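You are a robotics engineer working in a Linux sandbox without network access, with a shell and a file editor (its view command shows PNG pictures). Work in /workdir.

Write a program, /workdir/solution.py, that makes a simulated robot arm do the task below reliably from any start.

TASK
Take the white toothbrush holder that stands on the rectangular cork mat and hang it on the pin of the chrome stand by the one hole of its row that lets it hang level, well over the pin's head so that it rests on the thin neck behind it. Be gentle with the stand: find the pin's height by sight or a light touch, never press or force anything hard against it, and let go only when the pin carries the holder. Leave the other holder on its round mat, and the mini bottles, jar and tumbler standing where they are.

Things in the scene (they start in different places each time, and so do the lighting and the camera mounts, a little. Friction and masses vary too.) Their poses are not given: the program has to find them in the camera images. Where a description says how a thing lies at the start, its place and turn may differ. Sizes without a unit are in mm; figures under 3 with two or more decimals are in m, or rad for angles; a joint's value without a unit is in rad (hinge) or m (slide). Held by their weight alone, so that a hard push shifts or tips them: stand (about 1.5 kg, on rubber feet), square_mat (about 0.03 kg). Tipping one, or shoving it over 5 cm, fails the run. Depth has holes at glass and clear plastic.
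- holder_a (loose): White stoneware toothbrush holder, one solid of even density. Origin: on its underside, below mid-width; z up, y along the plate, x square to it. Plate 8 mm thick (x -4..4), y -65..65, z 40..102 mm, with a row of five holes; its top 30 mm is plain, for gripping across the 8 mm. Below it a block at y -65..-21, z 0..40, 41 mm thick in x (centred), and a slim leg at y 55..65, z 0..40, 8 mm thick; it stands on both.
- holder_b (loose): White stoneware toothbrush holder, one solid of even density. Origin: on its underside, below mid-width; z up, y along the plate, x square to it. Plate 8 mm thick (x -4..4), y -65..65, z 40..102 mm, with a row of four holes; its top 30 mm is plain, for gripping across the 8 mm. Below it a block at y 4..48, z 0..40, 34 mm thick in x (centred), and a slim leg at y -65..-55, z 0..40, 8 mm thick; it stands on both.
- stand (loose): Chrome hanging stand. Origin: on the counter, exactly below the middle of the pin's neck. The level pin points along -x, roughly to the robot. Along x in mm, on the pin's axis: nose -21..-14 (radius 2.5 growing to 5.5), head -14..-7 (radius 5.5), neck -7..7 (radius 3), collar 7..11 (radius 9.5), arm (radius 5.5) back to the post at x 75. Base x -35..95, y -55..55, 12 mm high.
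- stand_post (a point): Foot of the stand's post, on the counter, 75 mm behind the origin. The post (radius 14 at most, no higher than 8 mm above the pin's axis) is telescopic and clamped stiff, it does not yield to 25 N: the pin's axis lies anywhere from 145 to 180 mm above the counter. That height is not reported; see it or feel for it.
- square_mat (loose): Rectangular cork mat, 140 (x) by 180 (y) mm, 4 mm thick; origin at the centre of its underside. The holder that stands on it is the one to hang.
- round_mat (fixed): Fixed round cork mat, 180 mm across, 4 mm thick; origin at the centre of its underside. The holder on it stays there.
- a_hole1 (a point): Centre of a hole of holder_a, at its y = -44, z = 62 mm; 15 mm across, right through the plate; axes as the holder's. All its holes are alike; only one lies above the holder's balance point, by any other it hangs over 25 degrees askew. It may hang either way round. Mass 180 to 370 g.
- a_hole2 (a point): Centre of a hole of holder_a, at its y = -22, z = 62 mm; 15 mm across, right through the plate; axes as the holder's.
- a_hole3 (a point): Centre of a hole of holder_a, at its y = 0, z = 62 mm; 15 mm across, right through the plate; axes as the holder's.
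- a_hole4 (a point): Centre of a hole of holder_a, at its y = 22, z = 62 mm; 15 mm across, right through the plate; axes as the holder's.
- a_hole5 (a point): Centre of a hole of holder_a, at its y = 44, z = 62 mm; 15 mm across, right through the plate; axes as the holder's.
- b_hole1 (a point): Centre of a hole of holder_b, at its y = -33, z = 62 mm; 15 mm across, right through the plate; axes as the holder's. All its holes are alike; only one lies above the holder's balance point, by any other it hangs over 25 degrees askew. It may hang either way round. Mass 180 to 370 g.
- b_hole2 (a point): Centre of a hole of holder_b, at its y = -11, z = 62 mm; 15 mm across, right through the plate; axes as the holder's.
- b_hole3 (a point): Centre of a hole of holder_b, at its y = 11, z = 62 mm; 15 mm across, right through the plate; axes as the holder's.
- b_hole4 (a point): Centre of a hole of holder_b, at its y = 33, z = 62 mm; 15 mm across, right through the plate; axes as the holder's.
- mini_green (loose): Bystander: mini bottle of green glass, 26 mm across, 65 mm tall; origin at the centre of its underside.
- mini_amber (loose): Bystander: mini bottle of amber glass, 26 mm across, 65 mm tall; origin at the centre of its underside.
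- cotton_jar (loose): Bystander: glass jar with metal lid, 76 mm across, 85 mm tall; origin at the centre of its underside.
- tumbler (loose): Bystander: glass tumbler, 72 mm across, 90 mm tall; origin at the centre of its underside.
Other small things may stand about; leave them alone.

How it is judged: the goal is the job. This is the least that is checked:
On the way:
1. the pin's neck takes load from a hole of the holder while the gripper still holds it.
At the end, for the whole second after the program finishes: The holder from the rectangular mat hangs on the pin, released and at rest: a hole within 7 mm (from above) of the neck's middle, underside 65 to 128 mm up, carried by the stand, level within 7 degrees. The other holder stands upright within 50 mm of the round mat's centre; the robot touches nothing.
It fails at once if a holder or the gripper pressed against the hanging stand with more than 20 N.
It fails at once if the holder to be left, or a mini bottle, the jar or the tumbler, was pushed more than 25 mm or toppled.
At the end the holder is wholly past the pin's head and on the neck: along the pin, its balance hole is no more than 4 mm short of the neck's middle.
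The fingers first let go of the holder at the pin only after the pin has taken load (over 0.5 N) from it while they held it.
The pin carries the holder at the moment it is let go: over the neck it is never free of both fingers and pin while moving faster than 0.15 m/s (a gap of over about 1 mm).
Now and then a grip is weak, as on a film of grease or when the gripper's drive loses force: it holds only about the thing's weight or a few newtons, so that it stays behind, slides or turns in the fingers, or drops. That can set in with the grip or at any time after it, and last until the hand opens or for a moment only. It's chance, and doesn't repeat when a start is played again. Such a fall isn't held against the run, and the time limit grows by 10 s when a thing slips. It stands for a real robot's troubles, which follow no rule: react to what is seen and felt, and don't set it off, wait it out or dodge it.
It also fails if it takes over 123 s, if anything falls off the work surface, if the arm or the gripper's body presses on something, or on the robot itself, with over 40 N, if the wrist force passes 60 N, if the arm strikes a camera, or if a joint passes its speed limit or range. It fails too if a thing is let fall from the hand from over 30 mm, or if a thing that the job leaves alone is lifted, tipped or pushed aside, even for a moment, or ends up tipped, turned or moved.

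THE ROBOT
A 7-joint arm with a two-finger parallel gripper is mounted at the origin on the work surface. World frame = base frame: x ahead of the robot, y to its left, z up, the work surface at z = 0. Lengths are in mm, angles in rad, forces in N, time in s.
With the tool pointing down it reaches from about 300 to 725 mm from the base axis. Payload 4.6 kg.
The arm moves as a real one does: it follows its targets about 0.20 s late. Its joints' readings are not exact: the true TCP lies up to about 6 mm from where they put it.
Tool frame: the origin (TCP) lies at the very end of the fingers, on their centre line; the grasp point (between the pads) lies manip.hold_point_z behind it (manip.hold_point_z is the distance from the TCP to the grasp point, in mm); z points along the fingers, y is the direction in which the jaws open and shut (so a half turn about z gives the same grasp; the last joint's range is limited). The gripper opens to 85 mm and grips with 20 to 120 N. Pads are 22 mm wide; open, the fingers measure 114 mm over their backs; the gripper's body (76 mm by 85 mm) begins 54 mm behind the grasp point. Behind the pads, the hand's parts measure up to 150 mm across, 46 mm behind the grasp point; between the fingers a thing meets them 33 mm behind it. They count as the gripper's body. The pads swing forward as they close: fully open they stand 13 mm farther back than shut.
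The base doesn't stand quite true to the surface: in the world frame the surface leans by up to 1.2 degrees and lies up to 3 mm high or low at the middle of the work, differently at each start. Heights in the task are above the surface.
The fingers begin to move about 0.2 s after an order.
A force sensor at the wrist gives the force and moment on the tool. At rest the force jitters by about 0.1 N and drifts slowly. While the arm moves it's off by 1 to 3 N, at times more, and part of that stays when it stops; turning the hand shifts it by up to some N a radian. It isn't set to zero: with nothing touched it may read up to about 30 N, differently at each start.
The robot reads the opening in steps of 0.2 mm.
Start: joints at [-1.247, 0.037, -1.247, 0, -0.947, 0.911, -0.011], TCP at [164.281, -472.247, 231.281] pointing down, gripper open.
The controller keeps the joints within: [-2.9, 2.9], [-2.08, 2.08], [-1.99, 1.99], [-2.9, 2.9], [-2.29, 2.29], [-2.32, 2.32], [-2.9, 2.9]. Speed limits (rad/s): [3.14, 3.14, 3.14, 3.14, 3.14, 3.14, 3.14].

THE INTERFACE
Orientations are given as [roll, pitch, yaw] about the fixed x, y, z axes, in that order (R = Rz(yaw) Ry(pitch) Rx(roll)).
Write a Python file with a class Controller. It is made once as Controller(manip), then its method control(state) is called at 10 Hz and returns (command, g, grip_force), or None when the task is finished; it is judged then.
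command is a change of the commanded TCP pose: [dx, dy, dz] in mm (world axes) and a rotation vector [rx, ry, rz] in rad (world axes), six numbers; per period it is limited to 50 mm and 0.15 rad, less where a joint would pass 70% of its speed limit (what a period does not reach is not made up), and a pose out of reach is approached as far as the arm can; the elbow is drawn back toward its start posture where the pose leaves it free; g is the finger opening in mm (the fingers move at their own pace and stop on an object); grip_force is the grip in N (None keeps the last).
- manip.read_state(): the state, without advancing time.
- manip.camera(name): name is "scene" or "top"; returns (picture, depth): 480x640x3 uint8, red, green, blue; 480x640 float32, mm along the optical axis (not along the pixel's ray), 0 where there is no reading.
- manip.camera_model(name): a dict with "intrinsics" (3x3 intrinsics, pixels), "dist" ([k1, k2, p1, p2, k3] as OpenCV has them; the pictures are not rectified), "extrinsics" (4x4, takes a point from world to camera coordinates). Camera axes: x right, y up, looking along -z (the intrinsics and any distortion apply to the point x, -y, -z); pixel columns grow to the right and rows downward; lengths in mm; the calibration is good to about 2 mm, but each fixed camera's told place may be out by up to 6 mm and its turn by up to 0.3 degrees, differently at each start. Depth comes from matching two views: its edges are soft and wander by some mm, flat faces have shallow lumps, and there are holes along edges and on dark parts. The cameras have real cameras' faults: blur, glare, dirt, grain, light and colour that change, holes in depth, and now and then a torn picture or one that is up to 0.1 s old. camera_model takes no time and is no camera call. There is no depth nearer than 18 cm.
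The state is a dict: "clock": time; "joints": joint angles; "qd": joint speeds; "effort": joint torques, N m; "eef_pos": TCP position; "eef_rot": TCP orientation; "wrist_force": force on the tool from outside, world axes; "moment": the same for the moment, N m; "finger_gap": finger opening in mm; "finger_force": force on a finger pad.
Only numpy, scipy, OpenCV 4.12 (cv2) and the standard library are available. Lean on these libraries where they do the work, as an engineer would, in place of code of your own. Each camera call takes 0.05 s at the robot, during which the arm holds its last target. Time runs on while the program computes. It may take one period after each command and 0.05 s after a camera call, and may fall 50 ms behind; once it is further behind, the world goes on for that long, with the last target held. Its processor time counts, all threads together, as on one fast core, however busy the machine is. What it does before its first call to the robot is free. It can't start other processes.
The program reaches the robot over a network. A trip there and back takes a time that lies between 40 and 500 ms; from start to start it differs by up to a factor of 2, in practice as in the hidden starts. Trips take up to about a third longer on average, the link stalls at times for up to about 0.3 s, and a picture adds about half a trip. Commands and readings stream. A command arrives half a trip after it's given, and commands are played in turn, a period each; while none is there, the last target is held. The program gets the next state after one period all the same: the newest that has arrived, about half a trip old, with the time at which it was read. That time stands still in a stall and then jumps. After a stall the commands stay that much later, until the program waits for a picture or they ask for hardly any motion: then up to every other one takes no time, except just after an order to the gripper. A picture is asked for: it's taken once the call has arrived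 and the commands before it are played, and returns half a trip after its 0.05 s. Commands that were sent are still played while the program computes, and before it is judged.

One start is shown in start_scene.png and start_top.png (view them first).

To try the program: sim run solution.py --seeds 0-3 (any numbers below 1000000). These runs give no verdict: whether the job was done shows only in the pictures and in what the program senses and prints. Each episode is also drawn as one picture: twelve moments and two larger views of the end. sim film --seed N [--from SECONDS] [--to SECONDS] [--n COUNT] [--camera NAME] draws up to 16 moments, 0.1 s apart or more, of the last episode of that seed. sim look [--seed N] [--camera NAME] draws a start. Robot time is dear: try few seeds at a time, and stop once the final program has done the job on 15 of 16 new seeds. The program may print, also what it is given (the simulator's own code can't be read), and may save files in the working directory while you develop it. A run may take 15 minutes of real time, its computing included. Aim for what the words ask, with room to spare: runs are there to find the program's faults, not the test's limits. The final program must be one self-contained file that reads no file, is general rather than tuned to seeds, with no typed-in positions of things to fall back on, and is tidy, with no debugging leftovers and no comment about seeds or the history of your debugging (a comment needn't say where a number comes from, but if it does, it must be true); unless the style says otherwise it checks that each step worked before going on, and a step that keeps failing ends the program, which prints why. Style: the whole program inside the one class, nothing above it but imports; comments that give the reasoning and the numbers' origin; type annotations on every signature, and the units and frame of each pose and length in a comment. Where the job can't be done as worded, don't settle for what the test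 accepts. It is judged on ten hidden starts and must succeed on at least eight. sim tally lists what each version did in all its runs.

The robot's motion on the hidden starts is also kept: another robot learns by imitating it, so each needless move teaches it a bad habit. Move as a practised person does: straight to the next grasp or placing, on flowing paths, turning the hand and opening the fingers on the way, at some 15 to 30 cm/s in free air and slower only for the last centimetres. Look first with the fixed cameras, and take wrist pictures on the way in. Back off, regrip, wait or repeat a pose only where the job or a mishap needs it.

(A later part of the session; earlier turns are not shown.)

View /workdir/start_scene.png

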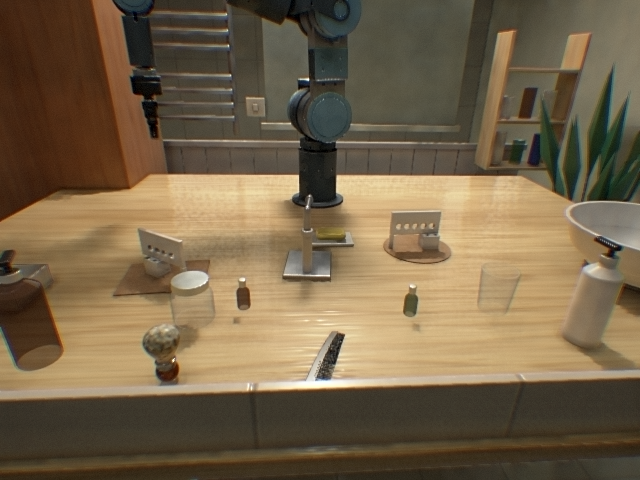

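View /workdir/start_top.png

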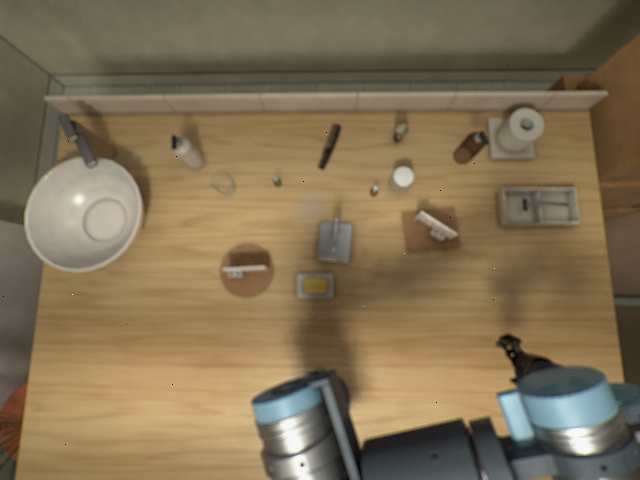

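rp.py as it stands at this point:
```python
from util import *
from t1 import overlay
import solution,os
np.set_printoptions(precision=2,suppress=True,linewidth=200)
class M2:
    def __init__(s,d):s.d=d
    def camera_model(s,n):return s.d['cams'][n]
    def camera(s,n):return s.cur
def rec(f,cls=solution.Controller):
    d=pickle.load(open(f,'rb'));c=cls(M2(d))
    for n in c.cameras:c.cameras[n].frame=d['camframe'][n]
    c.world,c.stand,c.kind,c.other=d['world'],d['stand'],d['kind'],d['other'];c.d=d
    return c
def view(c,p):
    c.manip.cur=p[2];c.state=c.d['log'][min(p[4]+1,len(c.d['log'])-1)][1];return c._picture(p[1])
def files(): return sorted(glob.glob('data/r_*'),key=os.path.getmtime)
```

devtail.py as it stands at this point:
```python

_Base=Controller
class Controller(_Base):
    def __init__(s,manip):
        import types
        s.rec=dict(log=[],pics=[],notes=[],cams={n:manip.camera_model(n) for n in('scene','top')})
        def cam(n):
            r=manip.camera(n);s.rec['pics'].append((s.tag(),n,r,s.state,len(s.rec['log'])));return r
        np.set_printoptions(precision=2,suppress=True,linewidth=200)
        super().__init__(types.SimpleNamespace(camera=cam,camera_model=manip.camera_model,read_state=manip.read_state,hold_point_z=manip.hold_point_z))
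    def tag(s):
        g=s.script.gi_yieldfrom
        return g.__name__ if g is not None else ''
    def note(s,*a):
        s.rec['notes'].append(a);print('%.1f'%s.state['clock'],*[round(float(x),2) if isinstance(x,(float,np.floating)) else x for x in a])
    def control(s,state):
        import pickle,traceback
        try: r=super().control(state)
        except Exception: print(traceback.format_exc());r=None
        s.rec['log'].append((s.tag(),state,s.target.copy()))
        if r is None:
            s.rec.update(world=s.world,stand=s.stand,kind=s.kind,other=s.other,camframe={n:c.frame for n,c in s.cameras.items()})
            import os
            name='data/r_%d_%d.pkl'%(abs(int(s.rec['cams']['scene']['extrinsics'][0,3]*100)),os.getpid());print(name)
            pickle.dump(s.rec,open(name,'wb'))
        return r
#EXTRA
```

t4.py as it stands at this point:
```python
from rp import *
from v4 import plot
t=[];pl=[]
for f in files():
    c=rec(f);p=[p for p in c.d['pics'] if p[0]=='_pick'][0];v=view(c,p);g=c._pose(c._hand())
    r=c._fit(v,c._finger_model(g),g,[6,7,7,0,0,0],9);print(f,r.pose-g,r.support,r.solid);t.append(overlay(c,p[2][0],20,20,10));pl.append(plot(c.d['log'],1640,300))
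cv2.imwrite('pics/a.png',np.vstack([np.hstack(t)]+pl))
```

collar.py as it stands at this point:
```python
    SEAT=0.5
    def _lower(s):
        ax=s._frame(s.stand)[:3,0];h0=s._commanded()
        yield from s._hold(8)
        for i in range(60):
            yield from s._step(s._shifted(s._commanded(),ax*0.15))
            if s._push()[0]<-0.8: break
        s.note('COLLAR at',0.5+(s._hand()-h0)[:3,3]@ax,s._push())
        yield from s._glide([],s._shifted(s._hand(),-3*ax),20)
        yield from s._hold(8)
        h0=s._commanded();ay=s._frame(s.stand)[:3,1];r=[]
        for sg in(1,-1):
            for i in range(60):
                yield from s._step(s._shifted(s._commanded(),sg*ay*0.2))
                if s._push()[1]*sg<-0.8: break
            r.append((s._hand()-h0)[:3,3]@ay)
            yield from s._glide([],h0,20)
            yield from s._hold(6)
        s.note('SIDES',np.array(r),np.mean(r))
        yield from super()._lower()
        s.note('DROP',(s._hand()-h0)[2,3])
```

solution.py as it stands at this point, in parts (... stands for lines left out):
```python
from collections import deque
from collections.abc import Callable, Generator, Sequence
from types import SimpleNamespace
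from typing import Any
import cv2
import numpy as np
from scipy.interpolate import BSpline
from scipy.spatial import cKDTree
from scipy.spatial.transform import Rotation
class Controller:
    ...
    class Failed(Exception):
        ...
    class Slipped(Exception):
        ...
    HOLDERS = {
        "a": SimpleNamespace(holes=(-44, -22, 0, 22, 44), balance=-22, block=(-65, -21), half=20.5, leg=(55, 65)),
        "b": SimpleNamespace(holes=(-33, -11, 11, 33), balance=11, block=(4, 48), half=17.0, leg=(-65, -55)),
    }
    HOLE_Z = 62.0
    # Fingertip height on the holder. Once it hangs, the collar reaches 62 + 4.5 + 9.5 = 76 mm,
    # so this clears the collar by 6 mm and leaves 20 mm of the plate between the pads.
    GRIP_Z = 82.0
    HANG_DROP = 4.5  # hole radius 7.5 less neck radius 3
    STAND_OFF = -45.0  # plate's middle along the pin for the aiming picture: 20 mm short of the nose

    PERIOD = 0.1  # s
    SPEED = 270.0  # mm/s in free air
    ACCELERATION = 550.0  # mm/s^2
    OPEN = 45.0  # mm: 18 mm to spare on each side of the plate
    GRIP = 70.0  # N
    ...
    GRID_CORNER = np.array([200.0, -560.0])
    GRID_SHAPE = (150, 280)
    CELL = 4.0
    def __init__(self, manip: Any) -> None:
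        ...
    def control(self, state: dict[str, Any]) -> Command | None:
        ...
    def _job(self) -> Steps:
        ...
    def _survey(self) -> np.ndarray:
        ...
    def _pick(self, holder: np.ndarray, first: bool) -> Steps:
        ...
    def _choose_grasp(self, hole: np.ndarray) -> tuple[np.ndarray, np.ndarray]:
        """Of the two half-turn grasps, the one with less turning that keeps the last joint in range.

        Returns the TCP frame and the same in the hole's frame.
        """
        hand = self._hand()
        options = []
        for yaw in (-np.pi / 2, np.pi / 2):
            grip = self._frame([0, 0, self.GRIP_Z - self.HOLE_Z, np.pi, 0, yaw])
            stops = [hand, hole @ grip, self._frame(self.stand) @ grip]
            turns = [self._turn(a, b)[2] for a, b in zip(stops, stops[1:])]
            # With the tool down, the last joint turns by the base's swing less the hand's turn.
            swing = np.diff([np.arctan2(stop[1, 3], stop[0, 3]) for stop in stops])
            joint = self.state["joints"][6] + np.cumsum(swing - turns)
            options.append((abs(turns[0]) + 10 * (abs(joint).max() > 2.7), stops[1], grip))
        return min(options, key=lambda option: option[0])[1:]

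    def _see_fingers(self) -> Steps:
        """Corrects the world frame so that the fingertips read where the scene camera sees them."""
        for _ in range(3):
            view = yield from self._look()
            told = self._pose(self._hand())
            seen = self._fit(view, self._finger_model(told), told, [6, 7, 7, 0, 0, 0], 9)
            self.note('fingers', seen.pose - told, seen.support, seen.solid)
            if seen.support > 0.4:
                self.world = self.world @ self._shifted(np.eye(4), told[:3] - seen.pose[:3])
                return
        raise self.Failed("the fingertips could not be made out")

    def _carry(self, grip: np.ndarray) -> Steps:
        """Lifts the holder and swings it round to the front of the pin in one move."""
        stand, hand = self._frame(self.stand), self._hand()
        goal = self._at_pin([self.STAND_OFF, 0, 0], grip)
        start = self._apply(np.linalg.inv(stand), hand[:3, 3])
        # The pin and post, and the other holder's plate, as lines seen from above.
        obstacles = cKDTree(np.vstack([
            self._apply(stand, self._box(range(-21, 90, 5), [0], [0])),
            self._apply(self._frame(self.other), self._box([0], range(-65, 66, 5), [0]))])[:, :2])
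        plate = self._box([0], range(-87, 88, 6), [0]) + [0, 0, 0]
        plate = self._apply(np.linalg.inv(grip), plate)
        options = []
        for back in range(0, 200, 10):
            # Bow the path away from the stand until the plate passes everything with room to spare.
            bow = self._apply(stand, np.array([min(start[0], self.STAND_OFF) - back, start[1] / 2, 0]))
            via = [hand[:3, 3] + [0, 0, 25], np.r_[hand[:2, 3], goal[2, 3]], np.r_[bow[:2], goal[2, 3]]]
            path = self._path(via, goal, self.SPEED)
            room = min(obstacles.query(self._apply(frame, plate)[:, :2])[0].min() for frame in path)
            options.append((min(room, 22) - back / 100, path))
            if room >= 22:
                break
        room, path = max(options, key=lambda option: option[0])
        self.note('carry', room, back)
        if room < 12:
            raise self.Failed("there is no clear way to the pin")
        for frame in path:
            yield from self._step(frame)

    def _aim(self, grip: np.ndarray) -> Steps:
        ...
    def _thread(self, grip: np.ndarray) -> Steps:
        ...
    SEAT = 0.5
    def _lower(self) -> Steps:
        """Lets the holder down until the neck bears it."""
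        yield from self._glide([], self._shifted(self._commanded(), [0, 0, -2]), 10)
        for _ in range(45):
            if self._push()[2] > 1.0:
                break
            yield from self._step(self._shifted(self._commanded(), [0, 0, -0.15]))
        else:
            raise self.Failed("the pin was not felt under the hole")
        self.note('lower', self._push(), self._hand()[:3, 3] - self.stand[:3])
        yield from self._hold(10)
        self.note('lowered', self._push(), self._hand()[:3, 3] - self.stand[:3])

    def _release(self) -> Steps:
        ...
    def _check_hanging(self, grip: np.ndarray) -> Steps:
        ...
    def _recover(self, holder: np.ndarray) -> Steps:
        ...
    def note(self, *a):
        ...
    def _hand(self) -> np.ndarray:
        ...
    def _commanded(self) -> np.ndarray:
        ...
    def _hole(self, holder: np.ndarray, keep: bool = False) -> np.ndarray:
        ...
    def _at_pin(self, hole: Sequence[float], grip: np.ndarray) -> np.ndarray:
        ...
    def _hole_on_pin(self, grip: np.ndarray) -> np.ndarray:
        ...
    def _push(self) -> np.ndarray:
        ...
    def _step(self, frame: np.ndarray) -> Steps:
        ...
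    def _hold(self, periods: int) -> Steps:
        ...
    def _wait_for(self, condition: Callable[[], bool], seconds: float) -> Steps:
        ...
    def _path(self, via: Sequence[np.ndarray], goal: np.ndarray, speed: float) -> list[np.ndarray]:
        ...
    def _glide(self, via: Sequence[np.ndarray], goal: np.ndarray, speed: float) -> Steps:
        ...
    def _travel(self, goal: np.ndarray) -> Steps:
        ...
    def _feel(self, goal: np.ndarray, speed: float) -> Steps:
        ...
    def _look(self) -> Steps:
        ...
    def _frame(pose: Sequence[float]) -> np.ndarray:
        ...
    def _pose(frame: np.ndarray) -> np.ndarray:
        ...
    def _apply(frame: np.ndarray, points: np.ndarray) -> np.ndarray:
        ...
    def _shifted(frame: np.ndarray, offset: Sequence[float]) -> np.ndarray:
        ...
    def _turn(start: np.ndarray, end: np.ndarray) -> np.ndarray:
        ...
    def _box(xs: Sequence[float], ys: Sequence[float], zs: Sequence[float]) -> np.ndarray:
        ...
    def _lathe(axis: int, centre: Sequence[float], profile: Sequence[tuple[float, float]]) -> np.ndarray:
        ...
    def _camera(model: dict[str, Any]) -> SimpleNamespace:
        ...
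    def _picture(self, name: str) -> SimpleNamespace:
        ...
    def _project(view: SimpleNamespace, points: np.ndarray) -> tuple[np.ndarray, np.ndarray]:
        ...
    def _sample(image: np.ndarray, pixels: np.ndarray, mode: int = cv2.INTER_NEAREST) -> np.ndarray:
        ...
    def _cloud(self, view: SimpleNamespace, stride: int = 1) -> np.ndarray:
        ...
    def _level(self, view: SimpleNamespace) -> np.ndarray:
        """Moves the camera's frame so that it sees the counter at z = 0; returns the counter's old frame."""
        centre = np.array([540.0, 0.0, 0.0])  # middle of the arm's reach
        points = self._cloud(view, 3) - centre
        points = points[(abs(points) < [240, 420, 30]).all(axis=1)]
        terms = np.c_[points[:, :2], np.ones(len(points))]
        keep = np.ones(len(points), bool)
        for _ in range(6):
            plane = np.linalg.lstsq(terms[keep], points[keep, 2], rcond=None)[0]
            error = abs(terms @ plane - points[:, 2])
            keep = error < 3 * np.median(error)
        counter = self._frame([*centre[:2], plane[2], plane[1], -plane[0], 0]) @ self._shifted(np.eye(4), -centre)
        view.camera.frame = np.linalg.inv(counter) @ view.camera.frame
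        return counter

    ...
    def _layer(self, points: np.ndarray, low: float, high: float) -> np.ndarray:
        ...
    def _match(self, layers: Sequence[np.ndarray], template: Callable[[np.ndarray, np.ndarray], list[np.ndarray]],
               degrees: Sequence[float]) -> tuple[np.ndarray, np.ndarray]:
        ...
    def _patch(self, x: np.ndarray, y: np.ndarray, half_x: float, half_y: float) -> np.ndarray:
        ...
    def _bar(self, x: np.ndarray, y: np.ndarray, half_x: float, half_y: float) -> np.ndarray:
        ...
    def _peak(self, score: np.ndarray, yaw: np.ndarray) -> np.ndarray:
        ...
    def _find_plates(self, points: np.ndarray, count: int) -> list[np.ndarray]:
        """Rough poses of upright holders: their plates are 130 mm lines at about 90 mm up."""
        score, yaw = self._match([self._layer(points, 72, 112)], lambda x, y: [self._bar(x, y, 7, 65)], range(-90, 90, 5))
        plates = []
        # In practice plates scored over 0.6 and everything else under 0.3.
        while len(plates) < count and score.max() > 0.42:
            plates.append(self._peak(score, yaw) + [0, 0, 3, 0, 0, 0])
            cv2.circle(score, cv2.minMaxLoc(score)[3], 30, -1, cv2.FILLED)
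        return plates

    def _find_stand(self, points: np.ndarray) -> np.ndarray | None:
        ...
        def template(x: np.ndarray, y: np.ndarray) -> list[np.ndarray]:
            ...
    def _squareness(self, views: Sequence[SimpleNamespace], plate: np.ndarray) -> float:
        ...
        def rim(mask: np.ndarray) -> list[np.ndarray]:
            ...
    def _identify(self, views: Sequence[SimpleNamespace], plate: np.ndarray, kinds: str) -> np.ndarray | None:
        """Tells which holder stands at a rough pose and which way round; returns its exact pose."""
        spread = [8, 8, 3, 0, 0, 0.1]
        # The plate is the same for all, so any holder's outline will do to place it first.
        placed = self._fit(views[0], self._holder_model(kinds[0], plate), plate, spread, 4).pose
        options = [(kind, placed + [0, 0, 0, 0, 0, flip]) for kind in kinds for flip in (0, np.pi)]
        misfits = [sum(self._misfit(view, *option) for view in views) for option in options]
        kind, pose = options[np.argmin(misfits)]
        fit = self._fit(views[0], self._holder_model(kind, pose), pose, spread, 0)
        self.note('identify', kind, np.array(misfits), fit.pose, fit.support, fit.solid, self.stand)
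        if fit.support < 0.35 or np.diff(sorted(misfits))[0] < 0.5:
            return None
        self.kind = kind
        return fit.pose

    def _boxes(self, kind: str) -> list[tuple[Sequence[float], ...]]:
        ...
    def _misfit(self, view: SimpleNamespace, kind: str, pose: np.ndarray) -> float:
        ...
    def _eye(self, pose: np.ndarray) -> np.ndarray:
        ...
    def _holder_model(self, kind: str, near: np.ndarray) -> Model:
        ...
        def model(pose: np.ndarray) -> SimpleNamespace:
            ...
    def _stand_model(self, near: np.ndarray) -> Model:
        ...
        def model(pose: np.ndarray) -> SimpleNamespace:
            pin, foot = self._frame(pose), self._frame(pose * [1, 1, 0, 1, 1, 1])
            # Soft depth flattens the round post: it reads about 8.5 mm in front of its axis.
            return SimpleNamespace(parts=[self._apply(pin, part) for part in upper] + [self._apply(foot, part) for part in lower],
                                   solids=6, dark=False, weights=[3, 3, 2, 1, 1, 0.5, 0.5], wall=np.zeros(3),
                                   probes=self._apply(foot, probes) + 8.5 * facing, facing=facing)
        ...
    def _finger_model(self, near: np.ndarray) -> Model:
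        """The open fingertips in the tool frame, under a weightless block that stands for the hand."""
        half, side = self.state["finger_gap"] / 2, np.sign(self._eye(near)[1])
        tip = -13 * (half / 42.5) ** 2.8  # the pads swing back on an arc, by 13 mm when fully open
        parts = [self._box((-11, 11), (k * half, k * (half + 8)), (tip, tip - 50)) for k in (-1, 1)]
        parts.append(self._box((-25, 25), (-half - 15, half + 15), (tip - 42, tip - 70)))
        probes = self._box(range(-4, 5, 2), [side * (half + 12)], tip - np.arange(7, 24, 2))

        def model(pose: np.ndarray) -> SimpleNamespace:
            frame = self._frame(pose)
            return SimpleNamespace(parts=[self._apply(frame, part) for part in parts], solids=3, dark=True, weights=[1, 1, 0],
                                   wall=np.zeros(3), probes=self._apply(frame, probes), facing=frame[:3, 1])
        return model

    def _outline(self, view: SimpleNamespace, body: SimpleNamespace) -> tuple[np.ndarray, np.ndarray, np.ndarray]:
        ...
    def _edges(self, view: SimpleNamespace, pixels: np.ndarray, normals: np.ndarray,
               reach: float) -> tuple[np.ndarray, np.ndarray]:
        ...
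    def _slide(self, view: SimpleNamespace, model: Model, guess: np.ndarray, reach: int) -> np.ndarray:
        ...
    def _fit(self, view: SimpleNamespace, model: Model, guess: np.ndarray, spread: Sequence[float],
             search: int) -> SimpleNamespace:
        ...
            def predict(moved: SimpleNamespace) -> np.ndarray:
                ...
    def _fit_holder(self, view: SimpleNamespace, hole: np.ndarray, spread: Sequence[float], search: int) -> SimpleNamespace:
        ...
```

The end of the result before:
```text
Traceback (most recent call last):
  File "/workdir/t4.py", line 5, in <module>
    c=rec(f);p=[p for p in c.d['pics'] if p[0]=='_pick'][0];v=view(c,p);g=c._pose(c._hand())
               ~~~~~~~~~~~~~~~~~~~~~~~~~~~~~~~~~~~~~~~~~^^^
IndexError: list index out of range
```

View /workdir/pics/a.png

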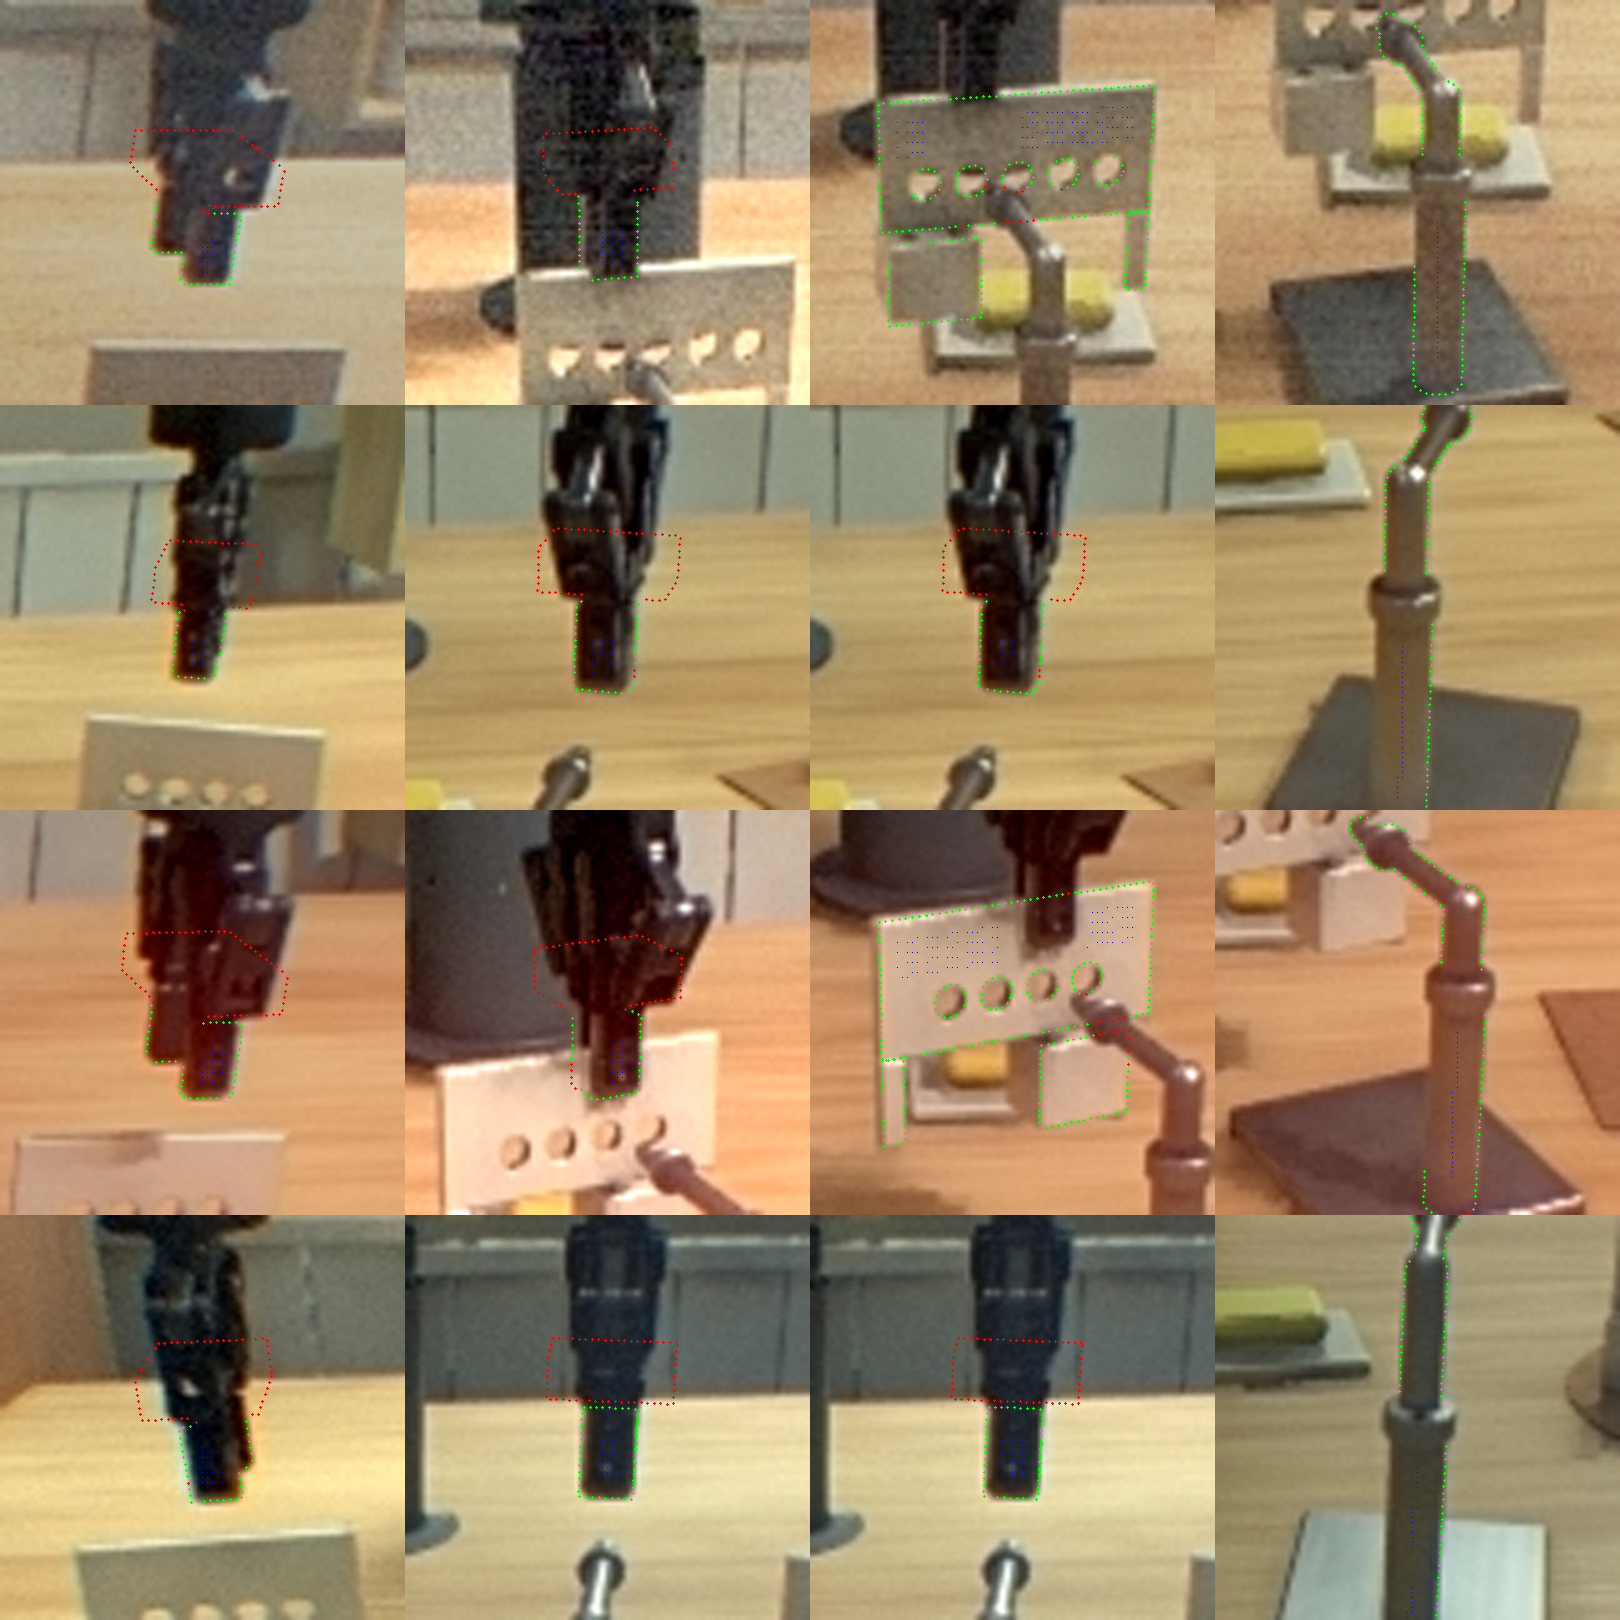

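```bash
cd /workdir; export OMP_NUM_THREADS=1 OPENBLAS_NUM_THREADS=1; sed -i "s/s.rec\['pics'\].append((s.tag(),/s.rec['pics'].append((s.rec['log'][-1][0] if s.rec['log'] else '',/" devtail.py; sed -i "s/\[p for p in c.d\['pics'\] if p\[0\]=='_pick'\]\[0\]/c.d['pics'][2]/" t4.py; python3 t4.py
```

View /workdir/pics/a.png

```text
data/r_5314_10536.pkl [ 0.18 -0.11  0.38  0.    0.    0.  ] 0.41991184246989804 1.0
data/r_2531_10532.pkl [0.49 0.03 0.54 0.   0.   0.  ] 0.5165813750306638 0.37777777777777777
data/r_1378_10533.pkl [-0.2  0.1  0.1  0.   0.   0. ] 0.4915508721320997 0.7111111111111111
data/r_285_10534.pkl [ 0.55 -0.21  0.91  0.    0.    0.  ] 0.6021991328749545 0.9111111111111111
```

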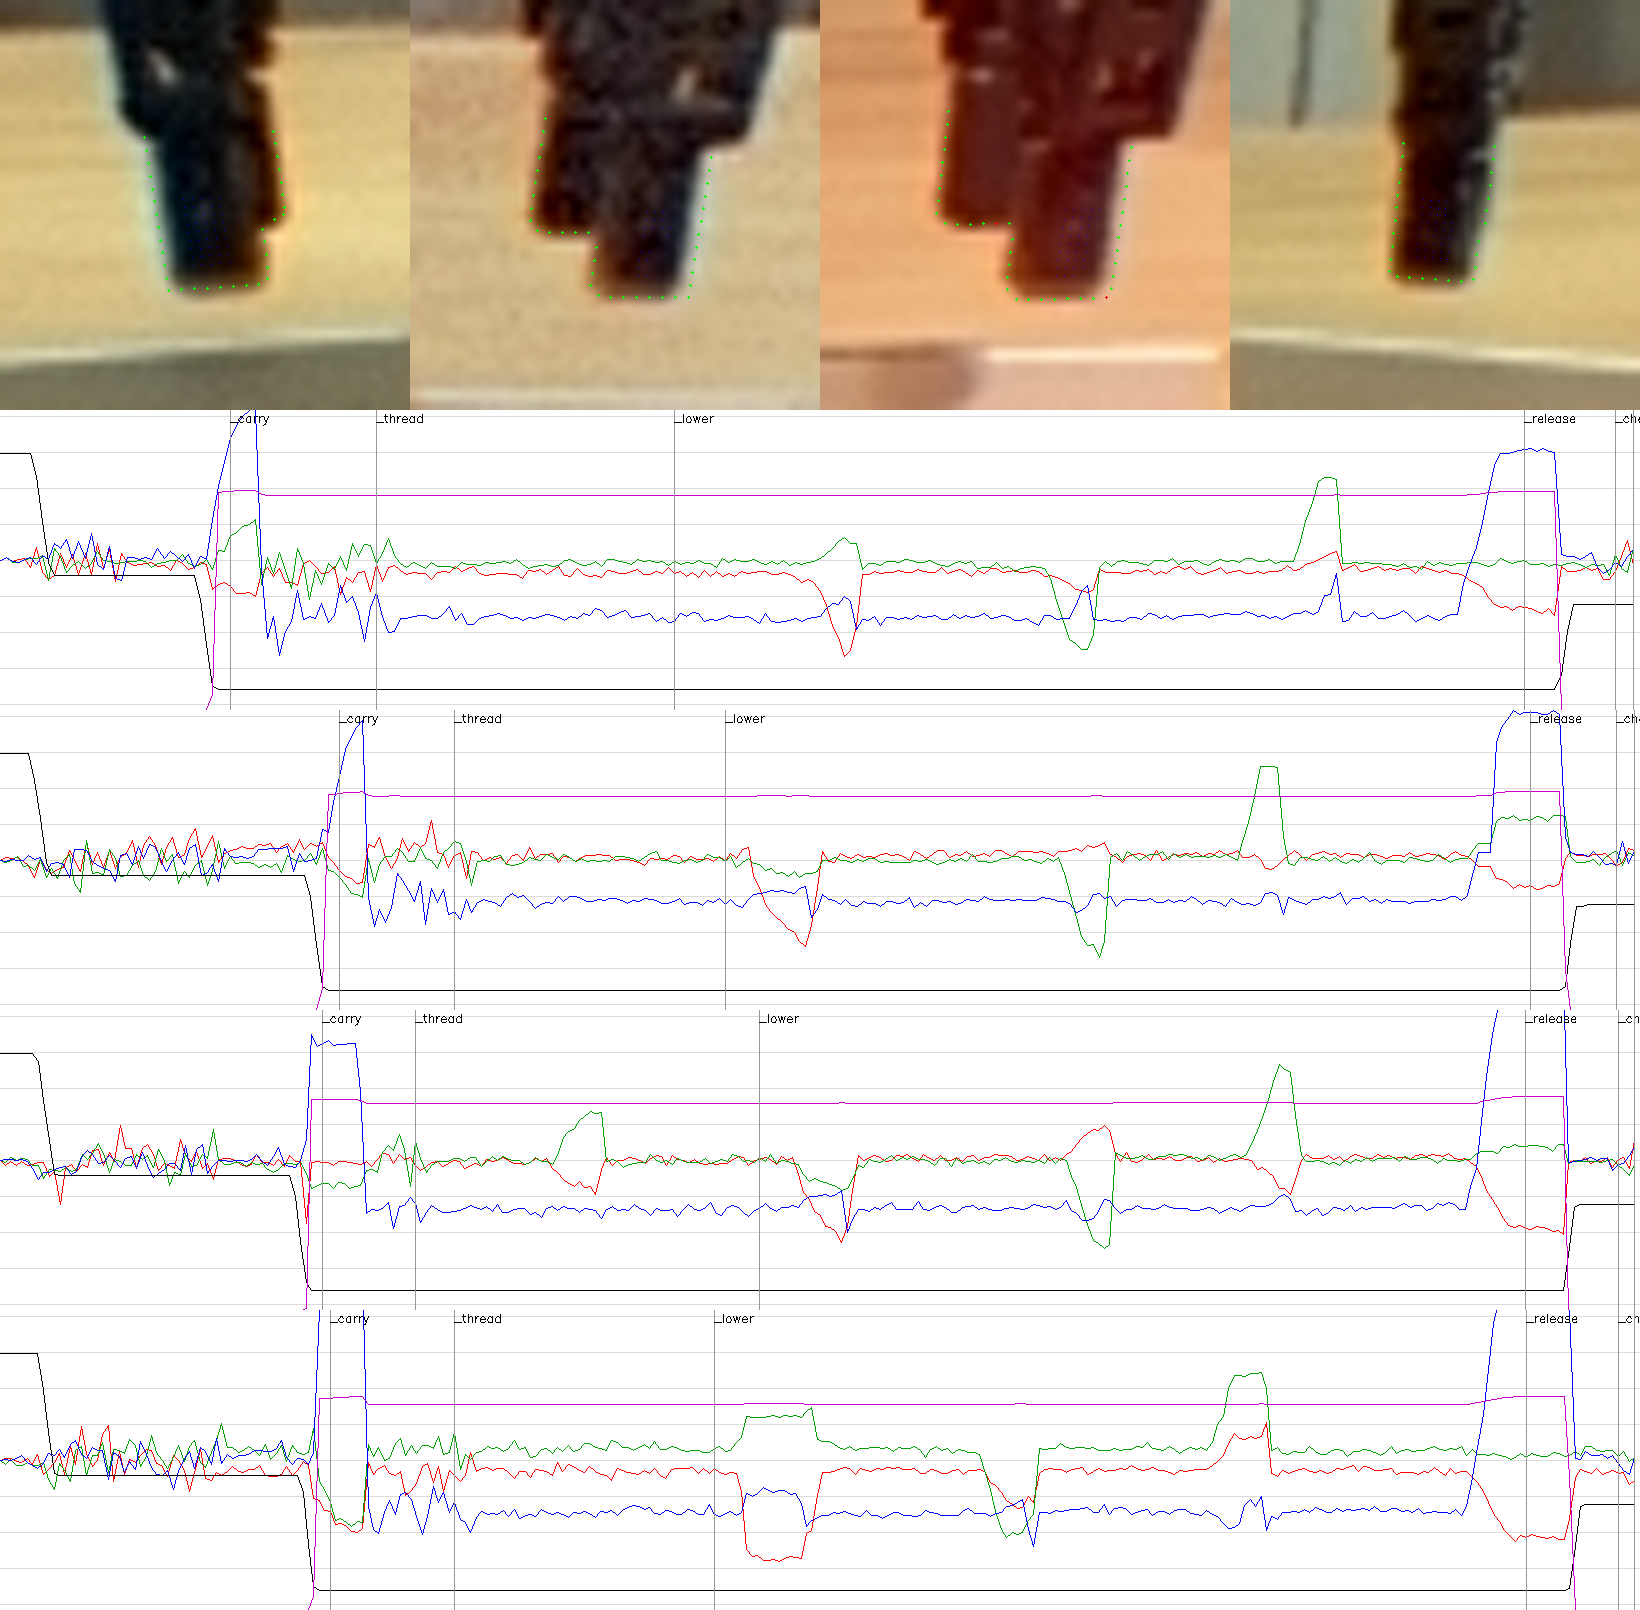

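```bash
cd /workdir; export OMP_NUM_THREADS=1 OPENBLAS_NUM_THREADS=1; cat > t5.py <<'E'
from rp import *
import sys
def truth(c):
    L=c.d['log'];N=[n for n in c.d['notes'] if n[0]=='grip']
    if not N or not any(n[0]=='DROP' for n in c.d['notes']):return None
    S=c._frame(c.stand);X=[];F=[]
    for tag,s,_ in L:
        if tag=='_lower':
            c.state=s;X.append((np.linalg.inv(S)@c._hand()@np.linalg.inv(c._frame(N[-1][1])))[:3,3]);F.append(s['wrist_force']@(c.world@S)[:3,:3])
    X=np.array(X);F=np.array(F);F-=np.median(F,0)
    def cross(ax,sg,start=0):
        i=start+np.argmax(F[start:,ax]*sg>2)
        j=i
        while F[j,ax]*sg>0.7:j-=1
        return X[j:j+2].mean(0),i
    a,i=cross(0,-1);b,i=cross(1,-1,i+12);e,i=cross(1,1,i+8);z,i=cross(2,1,i+12)
    y=(b[1]+e[1])/2;zz=z[2]+np.sqrt(4.5**2-min((z[1]-y)**2,16))
    return np.array([a[0]-3,y,zz]),b[1]-e[1]
if __name__=='__main__':
  for f in files():
    c=rec(f);t=truth(c)
    if t is None:continue
    eye=c._eye(c.stand);eye/=np.linalg.norm(eye);rng=t[0][0]/eye[0]
    p=c.d['pics'][-2];v=view(c,p);m=c._stand_model(c.stand);b=m(c.stand)
    out=[]
    for p in (c.d['pics'][0],c.d['pics'][-2]):
        v=view(c,p);sp,dd=c._project(v,b.probes);seen=c._sample(v.depth,sp[None])[0];out.append(np.median((dd-seen)[seen>0]))
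    h=[n for n in c.d['notes'] if n[0]=='identify'][0][3][2]
    print(f,'true neck in est frame',t[0],'width %.1f'%t[1],'along ray %.1f'%rng,'across',t[0]-rng*eye,'post depth says',np.array(out),'holder z %.1f'%h)
E
python3 t5.py
```

```text
data/r_5314_10536.pkl true neck in est frame [-0.97 -0.69  1.65] width 9.0 along ray -1.0 across [ 0.   -0.66  1.98] post depth says [0.43 1.  ] holder z 1.6
data/r_2531_10532.pkl true neck in est frame [-3.21  1.65 -0.86] width 8.9 along ray -3.5 across [0.   0.83 0.39] post depth says [-1.02  0.38] holder z 3.2
data/r_1378_10533.pkl true neck in est frame [-3.11  2.45 -0.12] width 9.0 along ray -3.7 across [0.   0.87 1.25] post depth says [-0.77 -0.53] holder z 1.7
data/r_285_10534.pkl true neck in est frame [-4.73 -0.44 -1.08] width 9.1 along ray -5.2 across [0.   0.53 0.82] post depth says [-0.92 -0.48] holder z 3.2
```

```bash
cd /workdir; mkdir -p old; mv data/r_* old/; python3 - <<'E'
s=open('solution.py').read()
def R(a,b):
    global s
    assert s.count(a)==1,a
    s=s.replace(a,b)
R("        counter = self._frame([*centre[:2], plane[2], plane[1]","        counter = self._frame([*centre[:2], plane[2] - 1.3, plane[1]")
R("+ 8.5 * facing","+ 11.5 * facing")
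R("[0, 0, 3, 0, 0, 0])","[0, 0, 4, 0, 0, 0])")
R("self._box((-11, 11), (k * half, k * (half + 8)), (tip, tip - 50))","self._box((-10, 10), (k * half, k * (half + 6.5)), (tip, tip - 50))")
a=s.index("        spread = [8, 8, 3, 0, 0, 0.1]");b=s.index("        self.kind = kind\n")
s=s[:a]+'''        options = []
        for kind in kinds:
            for pose in (plate, plate + [0, 0, 0, 0, 0, np.pi]):
                fit = self._fit(views[0], self._holder_model(kind, pose), pose, [8, 8, 3, 0, 0, 0.1], 4)
                misfit = sum(self._misfit(view, kind, fit.pose) for view in views)
                options.append((misfit - 15 * fit.support, kind, fit))
        options.sort(key=lambda option: option[0])
        cost, kind, fit = options[0]
        self.note('identify', kind, np.array([o[0] for o in options]), fit.pose, fit.support, fit.solid, self.stand)
        if fit.support < 0.35 or options[1][0] - cost < 1:
            return None
'''+s[b:]
R("GRIP_Z = 82.0","GRIP_Z = 83.0")
R("""        for _ in range(45):
            if self._push()[2] > 1.0:
                break
            yield from self._step(self._shifted(self._commanded(), [0, 0, -0.15]))""","""        for _ in range(80):
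            if self._push()[2] > 0.8:
                break
            yield from self._step(self._shifted(self._commanded(), [0, 0, -0.07]))""")
R("if seen.support > 0.4:","if seen.support > 0.3:")
open('solution.py','w').write(s)
E
sed -i 's/SEAT=0.5/SEAT=-1/; s/0.5+(s._hand/-1+(s._hand/' collar.py
cat solution.py devtail.py collar.py > dev.py; sim run dev.py --seeds 4-11 | grep -v -e look -e drawn; python3 t5.py
```

```text
seed 4: ran (15.97 s, 0.73 s of it while the program computed)
  peaks (forces smoothed over 0.04 s; joint_speed as a share of its limit): {'wrist_N': 12.15, 'joint_speed': 0.27}
  printed:
    0.0 identify b [ 6.72 11.23 11.46 14.  ] [ 575.75 -355.12    5.2     0.      0.      2.87] 0.72 0.99 [624.92 122.02 169.78   0.     0.    -0.01]
    5.1 fingers [ 0.24 -2.35 12.4   0.    0.    0.  ] 0.59 0.89
    The grip is weak: gripping again.
    8.8 carry 21.9 10
    Slip at 8.9 s: the grip went weak.
    10.5 slip 7.5 20.8 [ 572.83 -365.89   91.98]
    12.2 slip 7.5 20.85 [ 572.79 -365.9    92.06]
    13.8 slip 7.5 20.87 [ 572.89 -365.98   92.09]
    Stopped: weak.
    data/r_4104_13974.pkl
seed 5: ran (36.94 s, 0.77 s of it while the program computed)
  peaks (forces smoothed over 0.04 s; joint_speed as a share of its limit): {'wrist_N': 14.4, 'joint_speed': 0.37}
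  printed:
    0.0 identify a [ 3.38  7.36 12.84 15.62] [ 356.11 -324.36    3.31    0.      0.     -0.23] 0.71 0.98 [559.21  95.83 164.96   0.     0.    -0.  ]
    4.1 fingers [ 2.68 -4.92  7.36  0.    0.    0.  ] 0.51 0.98
    6.0 carry 22.0 0
    9.4 aim 0.76 1.0 0.64 [-0.51  0.69  0.25  0.    0.   -0.01]
    9.4 grip [ 0.55 -1.88 20.92 -3.14 -0.   -1.57]
    12.7 thread [-0.53 -1.28  0.42] [-13.19  -0.25   0.26]
    14.9 thread None [-5.19 -1.64  0.69]
    18.7 COLLAR at 2.62 [-0.89  0.08 -0.19]
    27.6 SIDES [ 4.04 -5.23] -0.6
    32.1 lower [-0.44 -0.1   1.6 ] [ 0.21 -3.63 17.36]
    33.1 lowered [-1.35 -0.26  7.95] [ 0.26 -3.64 17.1 ]
    33.1 DROP -4.51
    35.5 hung 0.82 1.0 [-0.1  -0.72 -4.26 -0.02  0.02 -0.01]
    Done: the holder hangs 1.3 degrees from level, -0.1 mm from the middle of the neck.
    data/r_2105_13976.pkl
seed 6: ran (39.92 s, 0.78 s of it while the program computed)
  peaks (forces smoothed over 0.04 s; joint_speed as a share of its limit): {'wrist_N': 7.1, 'joint_speed': 0.26}
  printed:
    0.0 identify a [ 3.71  8.53 16.18 16.71] [431.54 265.31   4.52   0.     0.     3.17] 0.7 1.0 [544.38 -28.8  168.32   0.     0.     0.28]
    6.2 fingers [0.36 0.65 5.62 0.   0.   0.  ] 0.62 0.71
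    8.0 carry 22.0 0
    10.8 aim 0.7 1.0 0.68 [ 0.2  -0.65  0.13  0.    0.    0.01]
    10.8 grip [-2.39  0.72 20.42 -3.14  0.   -1.57]
    15.0 thread None [-5.3  -0.23  0.22]
    20.7 COLLAR at 5.33 [-1.3  -0.34  0.29]
    29.7 SIDES [ 5.68 -3.71] 0.99
    34.9 lower [-0.02  0.03  1.14] [-0.13  0.29 15.96]
    35.9 lowered [-1.46  0.8   9.15] [-0.07  0.29 15.7 ]
    35.9 DROP -4.94
    38.4 hung 0.62 1.0 [ 2.48 -1.62 -3.77  0.04 -0.    0.  ]
    Done: the holder hangs 2.3 degrees from level, +2.5 mm from the middle of the neck.
    data/r_4416_13978.pkl
seed 7: ran (35.76 s, 0.8 s of it while the program computed)
  peaks (forces smoothed over 0.04 s; joint_speed as a share of its limit): {'wrist_N': 7.27, 'joint_speed': 0.45}
  printed:
    0.0 identify a [ 2.1   9.05 10.03 11.48] [520.56 230.49   6.91   0.     0.     2.42] 0.69 1.0 [594.   -70.97 154.33   0.     0.     0.46]
    6.1 fingers [-0.49  3.18  7.45  0.    0.    0.  ] 0.8 0.98
    7.8 carry 22.0 0
    10.7 aim 0.81 1.0 0.68 [ 0.05  0.09  0.03  0.    0.   -0.  ]
    10.7 grip [ 2.44  0.78 22.21 -3.14 -0.    1.58]
    15.0 thread None [-6.8  -0.1   0.15]
    18.8 COLLAR at 2.54 [-1.07  0.07  0.25]
    27.6 SIDES [ 5.31 -3.96] 0.67
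    30.9 lower [-0.43  0.16  0.82] [ 1.51  1.36 18.81]
    31.9 lowered [-1.24  0.91  7.87] [ 1.57  1.32 18.53]
    31.9 DROP -3.8
    34.3 hung 0.78 1.0 [-0.23 -0.77 -3.94  0.06 -0.01 -0.01]
    Done: the holder hangs 3.3 degrees from level, -0.2 mm from the middle of the neck.
    data/r_2145_13979.pkl
seed 8: ran (17.02 s, 0.71 s of it while the program computed)
  peaks (forces smoothed over 0.04 s; joint_speed as a share of its limit): {'wrist_N': 4.6, 'joint_speed': 0.24}
  printed:
    0.0 identify b [ 7.26 12.11 12.7  15.73] [380.25 380.33   2.82   0.     0.     3.51] 0.54 0.99 [569.82   9.66 177.12   0.     0.     0.13]
    7.2 fingers [ 1.4   7.29 -0.71  0.    0.    0.  ] 0.54 0.27
    9.1 carry 22.0 0
    Slip at 9.4 s: the grip went weak.
    11.2 slip 6.19 73.88 [384.33 369.86 112.04]
    12.9 slip 6.19 73.88 [384.35 369.85 112.05]
    14.6 slip 6.19 73.88 [384.36 369.86 112.06]
    Stopped: weak.
    data/r_691_14987.pkl
seed 9: ran (39.03 s, 0.75 s of it while the program computed)
  peaks (forces smoothed over 0.04 s; joint_speed as a share of its limit): {'wrist_N': 7.0, 'joint_speed': 0.24}
  printed:
    0.0 identify b [ 3.95  8.3  10.5  11.56] [386.42 364.03   3.81   0.     0.     0.57] 0.68 1.0 [498.56  78.96 155.72   0.     0.     0.38]
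    6.5 fingers [-3.19  2.22  7.03  0.    0.    0.  ] 0.49 0.51
    8.3 carry 21.9 10
    11.1 aim 0.75 1.0 0.73 [ 0.48 -0.55  0.33  0.    0.    0.01]
    11.1 grip [-1.04  1.1  22.32 -3.14  0.   -1.57]
    15.4 thread None [-5.46 -0.21  0.24]
    19.3 COLLAR at 2.57 [-1.   -0.23  0.34]
    28.3 SIDES [ 5.53 -3.92] 0.81
    34.1 lower [-0.46  0.12  1.42] [-1.68  0.14 17.38]
    35.1 lowered [-1.84  0.38  9.24] [-1.62  0.14 17.11]
    35.1 DROP -5.42
    37.6 hung 0.74 1.0 [ 0.77 -2.15 -4.58  0.05  0.01 -0.01]
    Done: the holder hangs 2.8 degrees from level, +0.8 mm from the middle of the neck.
    data/r_3595_15255.pkl
seed 10: ran (38.5 s, 0.77 s of it while the program computed)
  peaks (forces smoothed over 0.04 s; joint_speed as a share of its limit): {'wrist_N': 8.12, 'joint_speed': 0.28}
  printed:
    0.0 identify a [ 4.61  8.9  15.21 15.67] [ 475.26 -257.84    4.09    0.      0.     -0.14] 0.64 0.99 [515.34  79.08 152.95   0.     0.     0.71]
    4.6 fingers [6.29 3.42 6.15 0.   0.   0.  ] 0.71 1.0
    6.4 carry 22.0 0
    9.4 aim 0.7 1.0 0.78 [ 0.26  0.07  0.07  0.    0.   -0.  ]
    9.4 grip [-0.59  2.65 20.34 -3.14  0.   -1.57]
    11.8 thread [-1.22 -1.23  0.5 ] [-19.58  -0.24   0.29]
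    15.1 thread None [-5.51 -1.57  0.82]
    20.1 COLLAR at 4.25 [-1.5  -0.32  0.22]
    29.0 SIDES [ 2.82 -6.51] -1.85
    33.4 lower [-0.18 -0.17  0.95] [-0.18  1.08 16.99]
    34.5 lowered [-0.33 -1.4   7.56] [-0.09  1.09 16.65]
    34.5 DROP -4.48
    37.0 hung 0.69 0.96 [ 0.71 -1.65 -4.66 -0.03  0.01 -0.02]
    Done: the holder hangs 1.7 degrees from level, +0.7 mm from the middle of the neck.
    data/r_3963_15259.pkl
seed 11: ran (37.05 s, 0.64 s of it while the program computed)
  peaks (forces smoothed over 0.04 s; joint_speed as a share of its limit): {'wrist_N': 9.31, 'joint_speed': 0.49}
  printed:
    0.0 identify b [-0.3   2.98  5.72  7.52] [ 419.37 -373.81    4.07    0.      0.      2.4 ] 0.73 1.0 [ 521.23 -105.18  180.37    0.      0.     -0.08]
    4.9 fingers [-0.04 -5.4   7.6   0.    0.    0.  ] 0.5 0.76
    6.8 carry 22.0 0
    9.8 aim 0.71 1.0 0.73 [ 0.17  0.95  1.2   0.    0.   -0.01]
    9.8 grip [ 3.84 -4.01 20.22  3.14  0.   -1.57]
    14.2 thread None [-6.66 -0.11  0.18]
    18.4 COLLAR at 2.88 [-1.04 -0.3  -0.02]
    27.6 SIDES [ 3.96 -5.38] -0.71
    31.6 lower [-0.29 -0.06  1.1 ] [ 3.39 -4.62 16.5 ]
    32.6 lowered [-1.96 -0.26  9.53] [ 3.47 -4.64 16.15]
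    32.6 DROP -4.2
    35.5 hung 0.76 1.0 [ 1.18  0.71 -4.23 -0.02  0.01  0.  ]
    Done: the holder hangs 0.9 degrees from level, +1.2 mm from the middle of the neck.
    data/r_1240_15516.pkl
8 run
data/r_2145_13979.pkl true neck in est frame [-0.47  0.61  1.04] width 9.1 along ray -0.6 across [0.   0.35 1.24] post depth says [-0.76 -0.39] holder z 6.9
data/r_2105_13976.pkl true neck in est frame [-0.42 -2.21  0.98] width 9.1 along ray -0.5 across [ 0.   -2.31  1.13] post depth says [-0.18 -1.42] holder z 3.3
data/r_4416_13978.pkl true neck in est frame [ 2.21  0.8  -0.11] width 9.3 along ray 2.5 across [ 0.    1.62 -0.93] post depth says [0.53 0.77] holder z 4.5
data/r_3595_15255.pkl true neck in est frame [-0.47  0.61 -0.53] width 9.3 along ray -0.6 across [ 0.    0.32 -0.35] post depth says [-1.19 -0.23] holder z 3.8
data/r_3963_15259.pkl true neck in est frame [ 1.21 -3.39  0.86] width 9.2 along ray 2.0 across [ 0.   -1.88  0.21] post depth says [-0.3   0.63] holder z 4.1
data/r_1240_15516.pkl true neck in est frame [-0.16 -0.82  0.78] width 9.0 along ray -0.2 across [ 0.   -0.79  0.83] post depth says [-0.04  0.41] holder z 4.1
```

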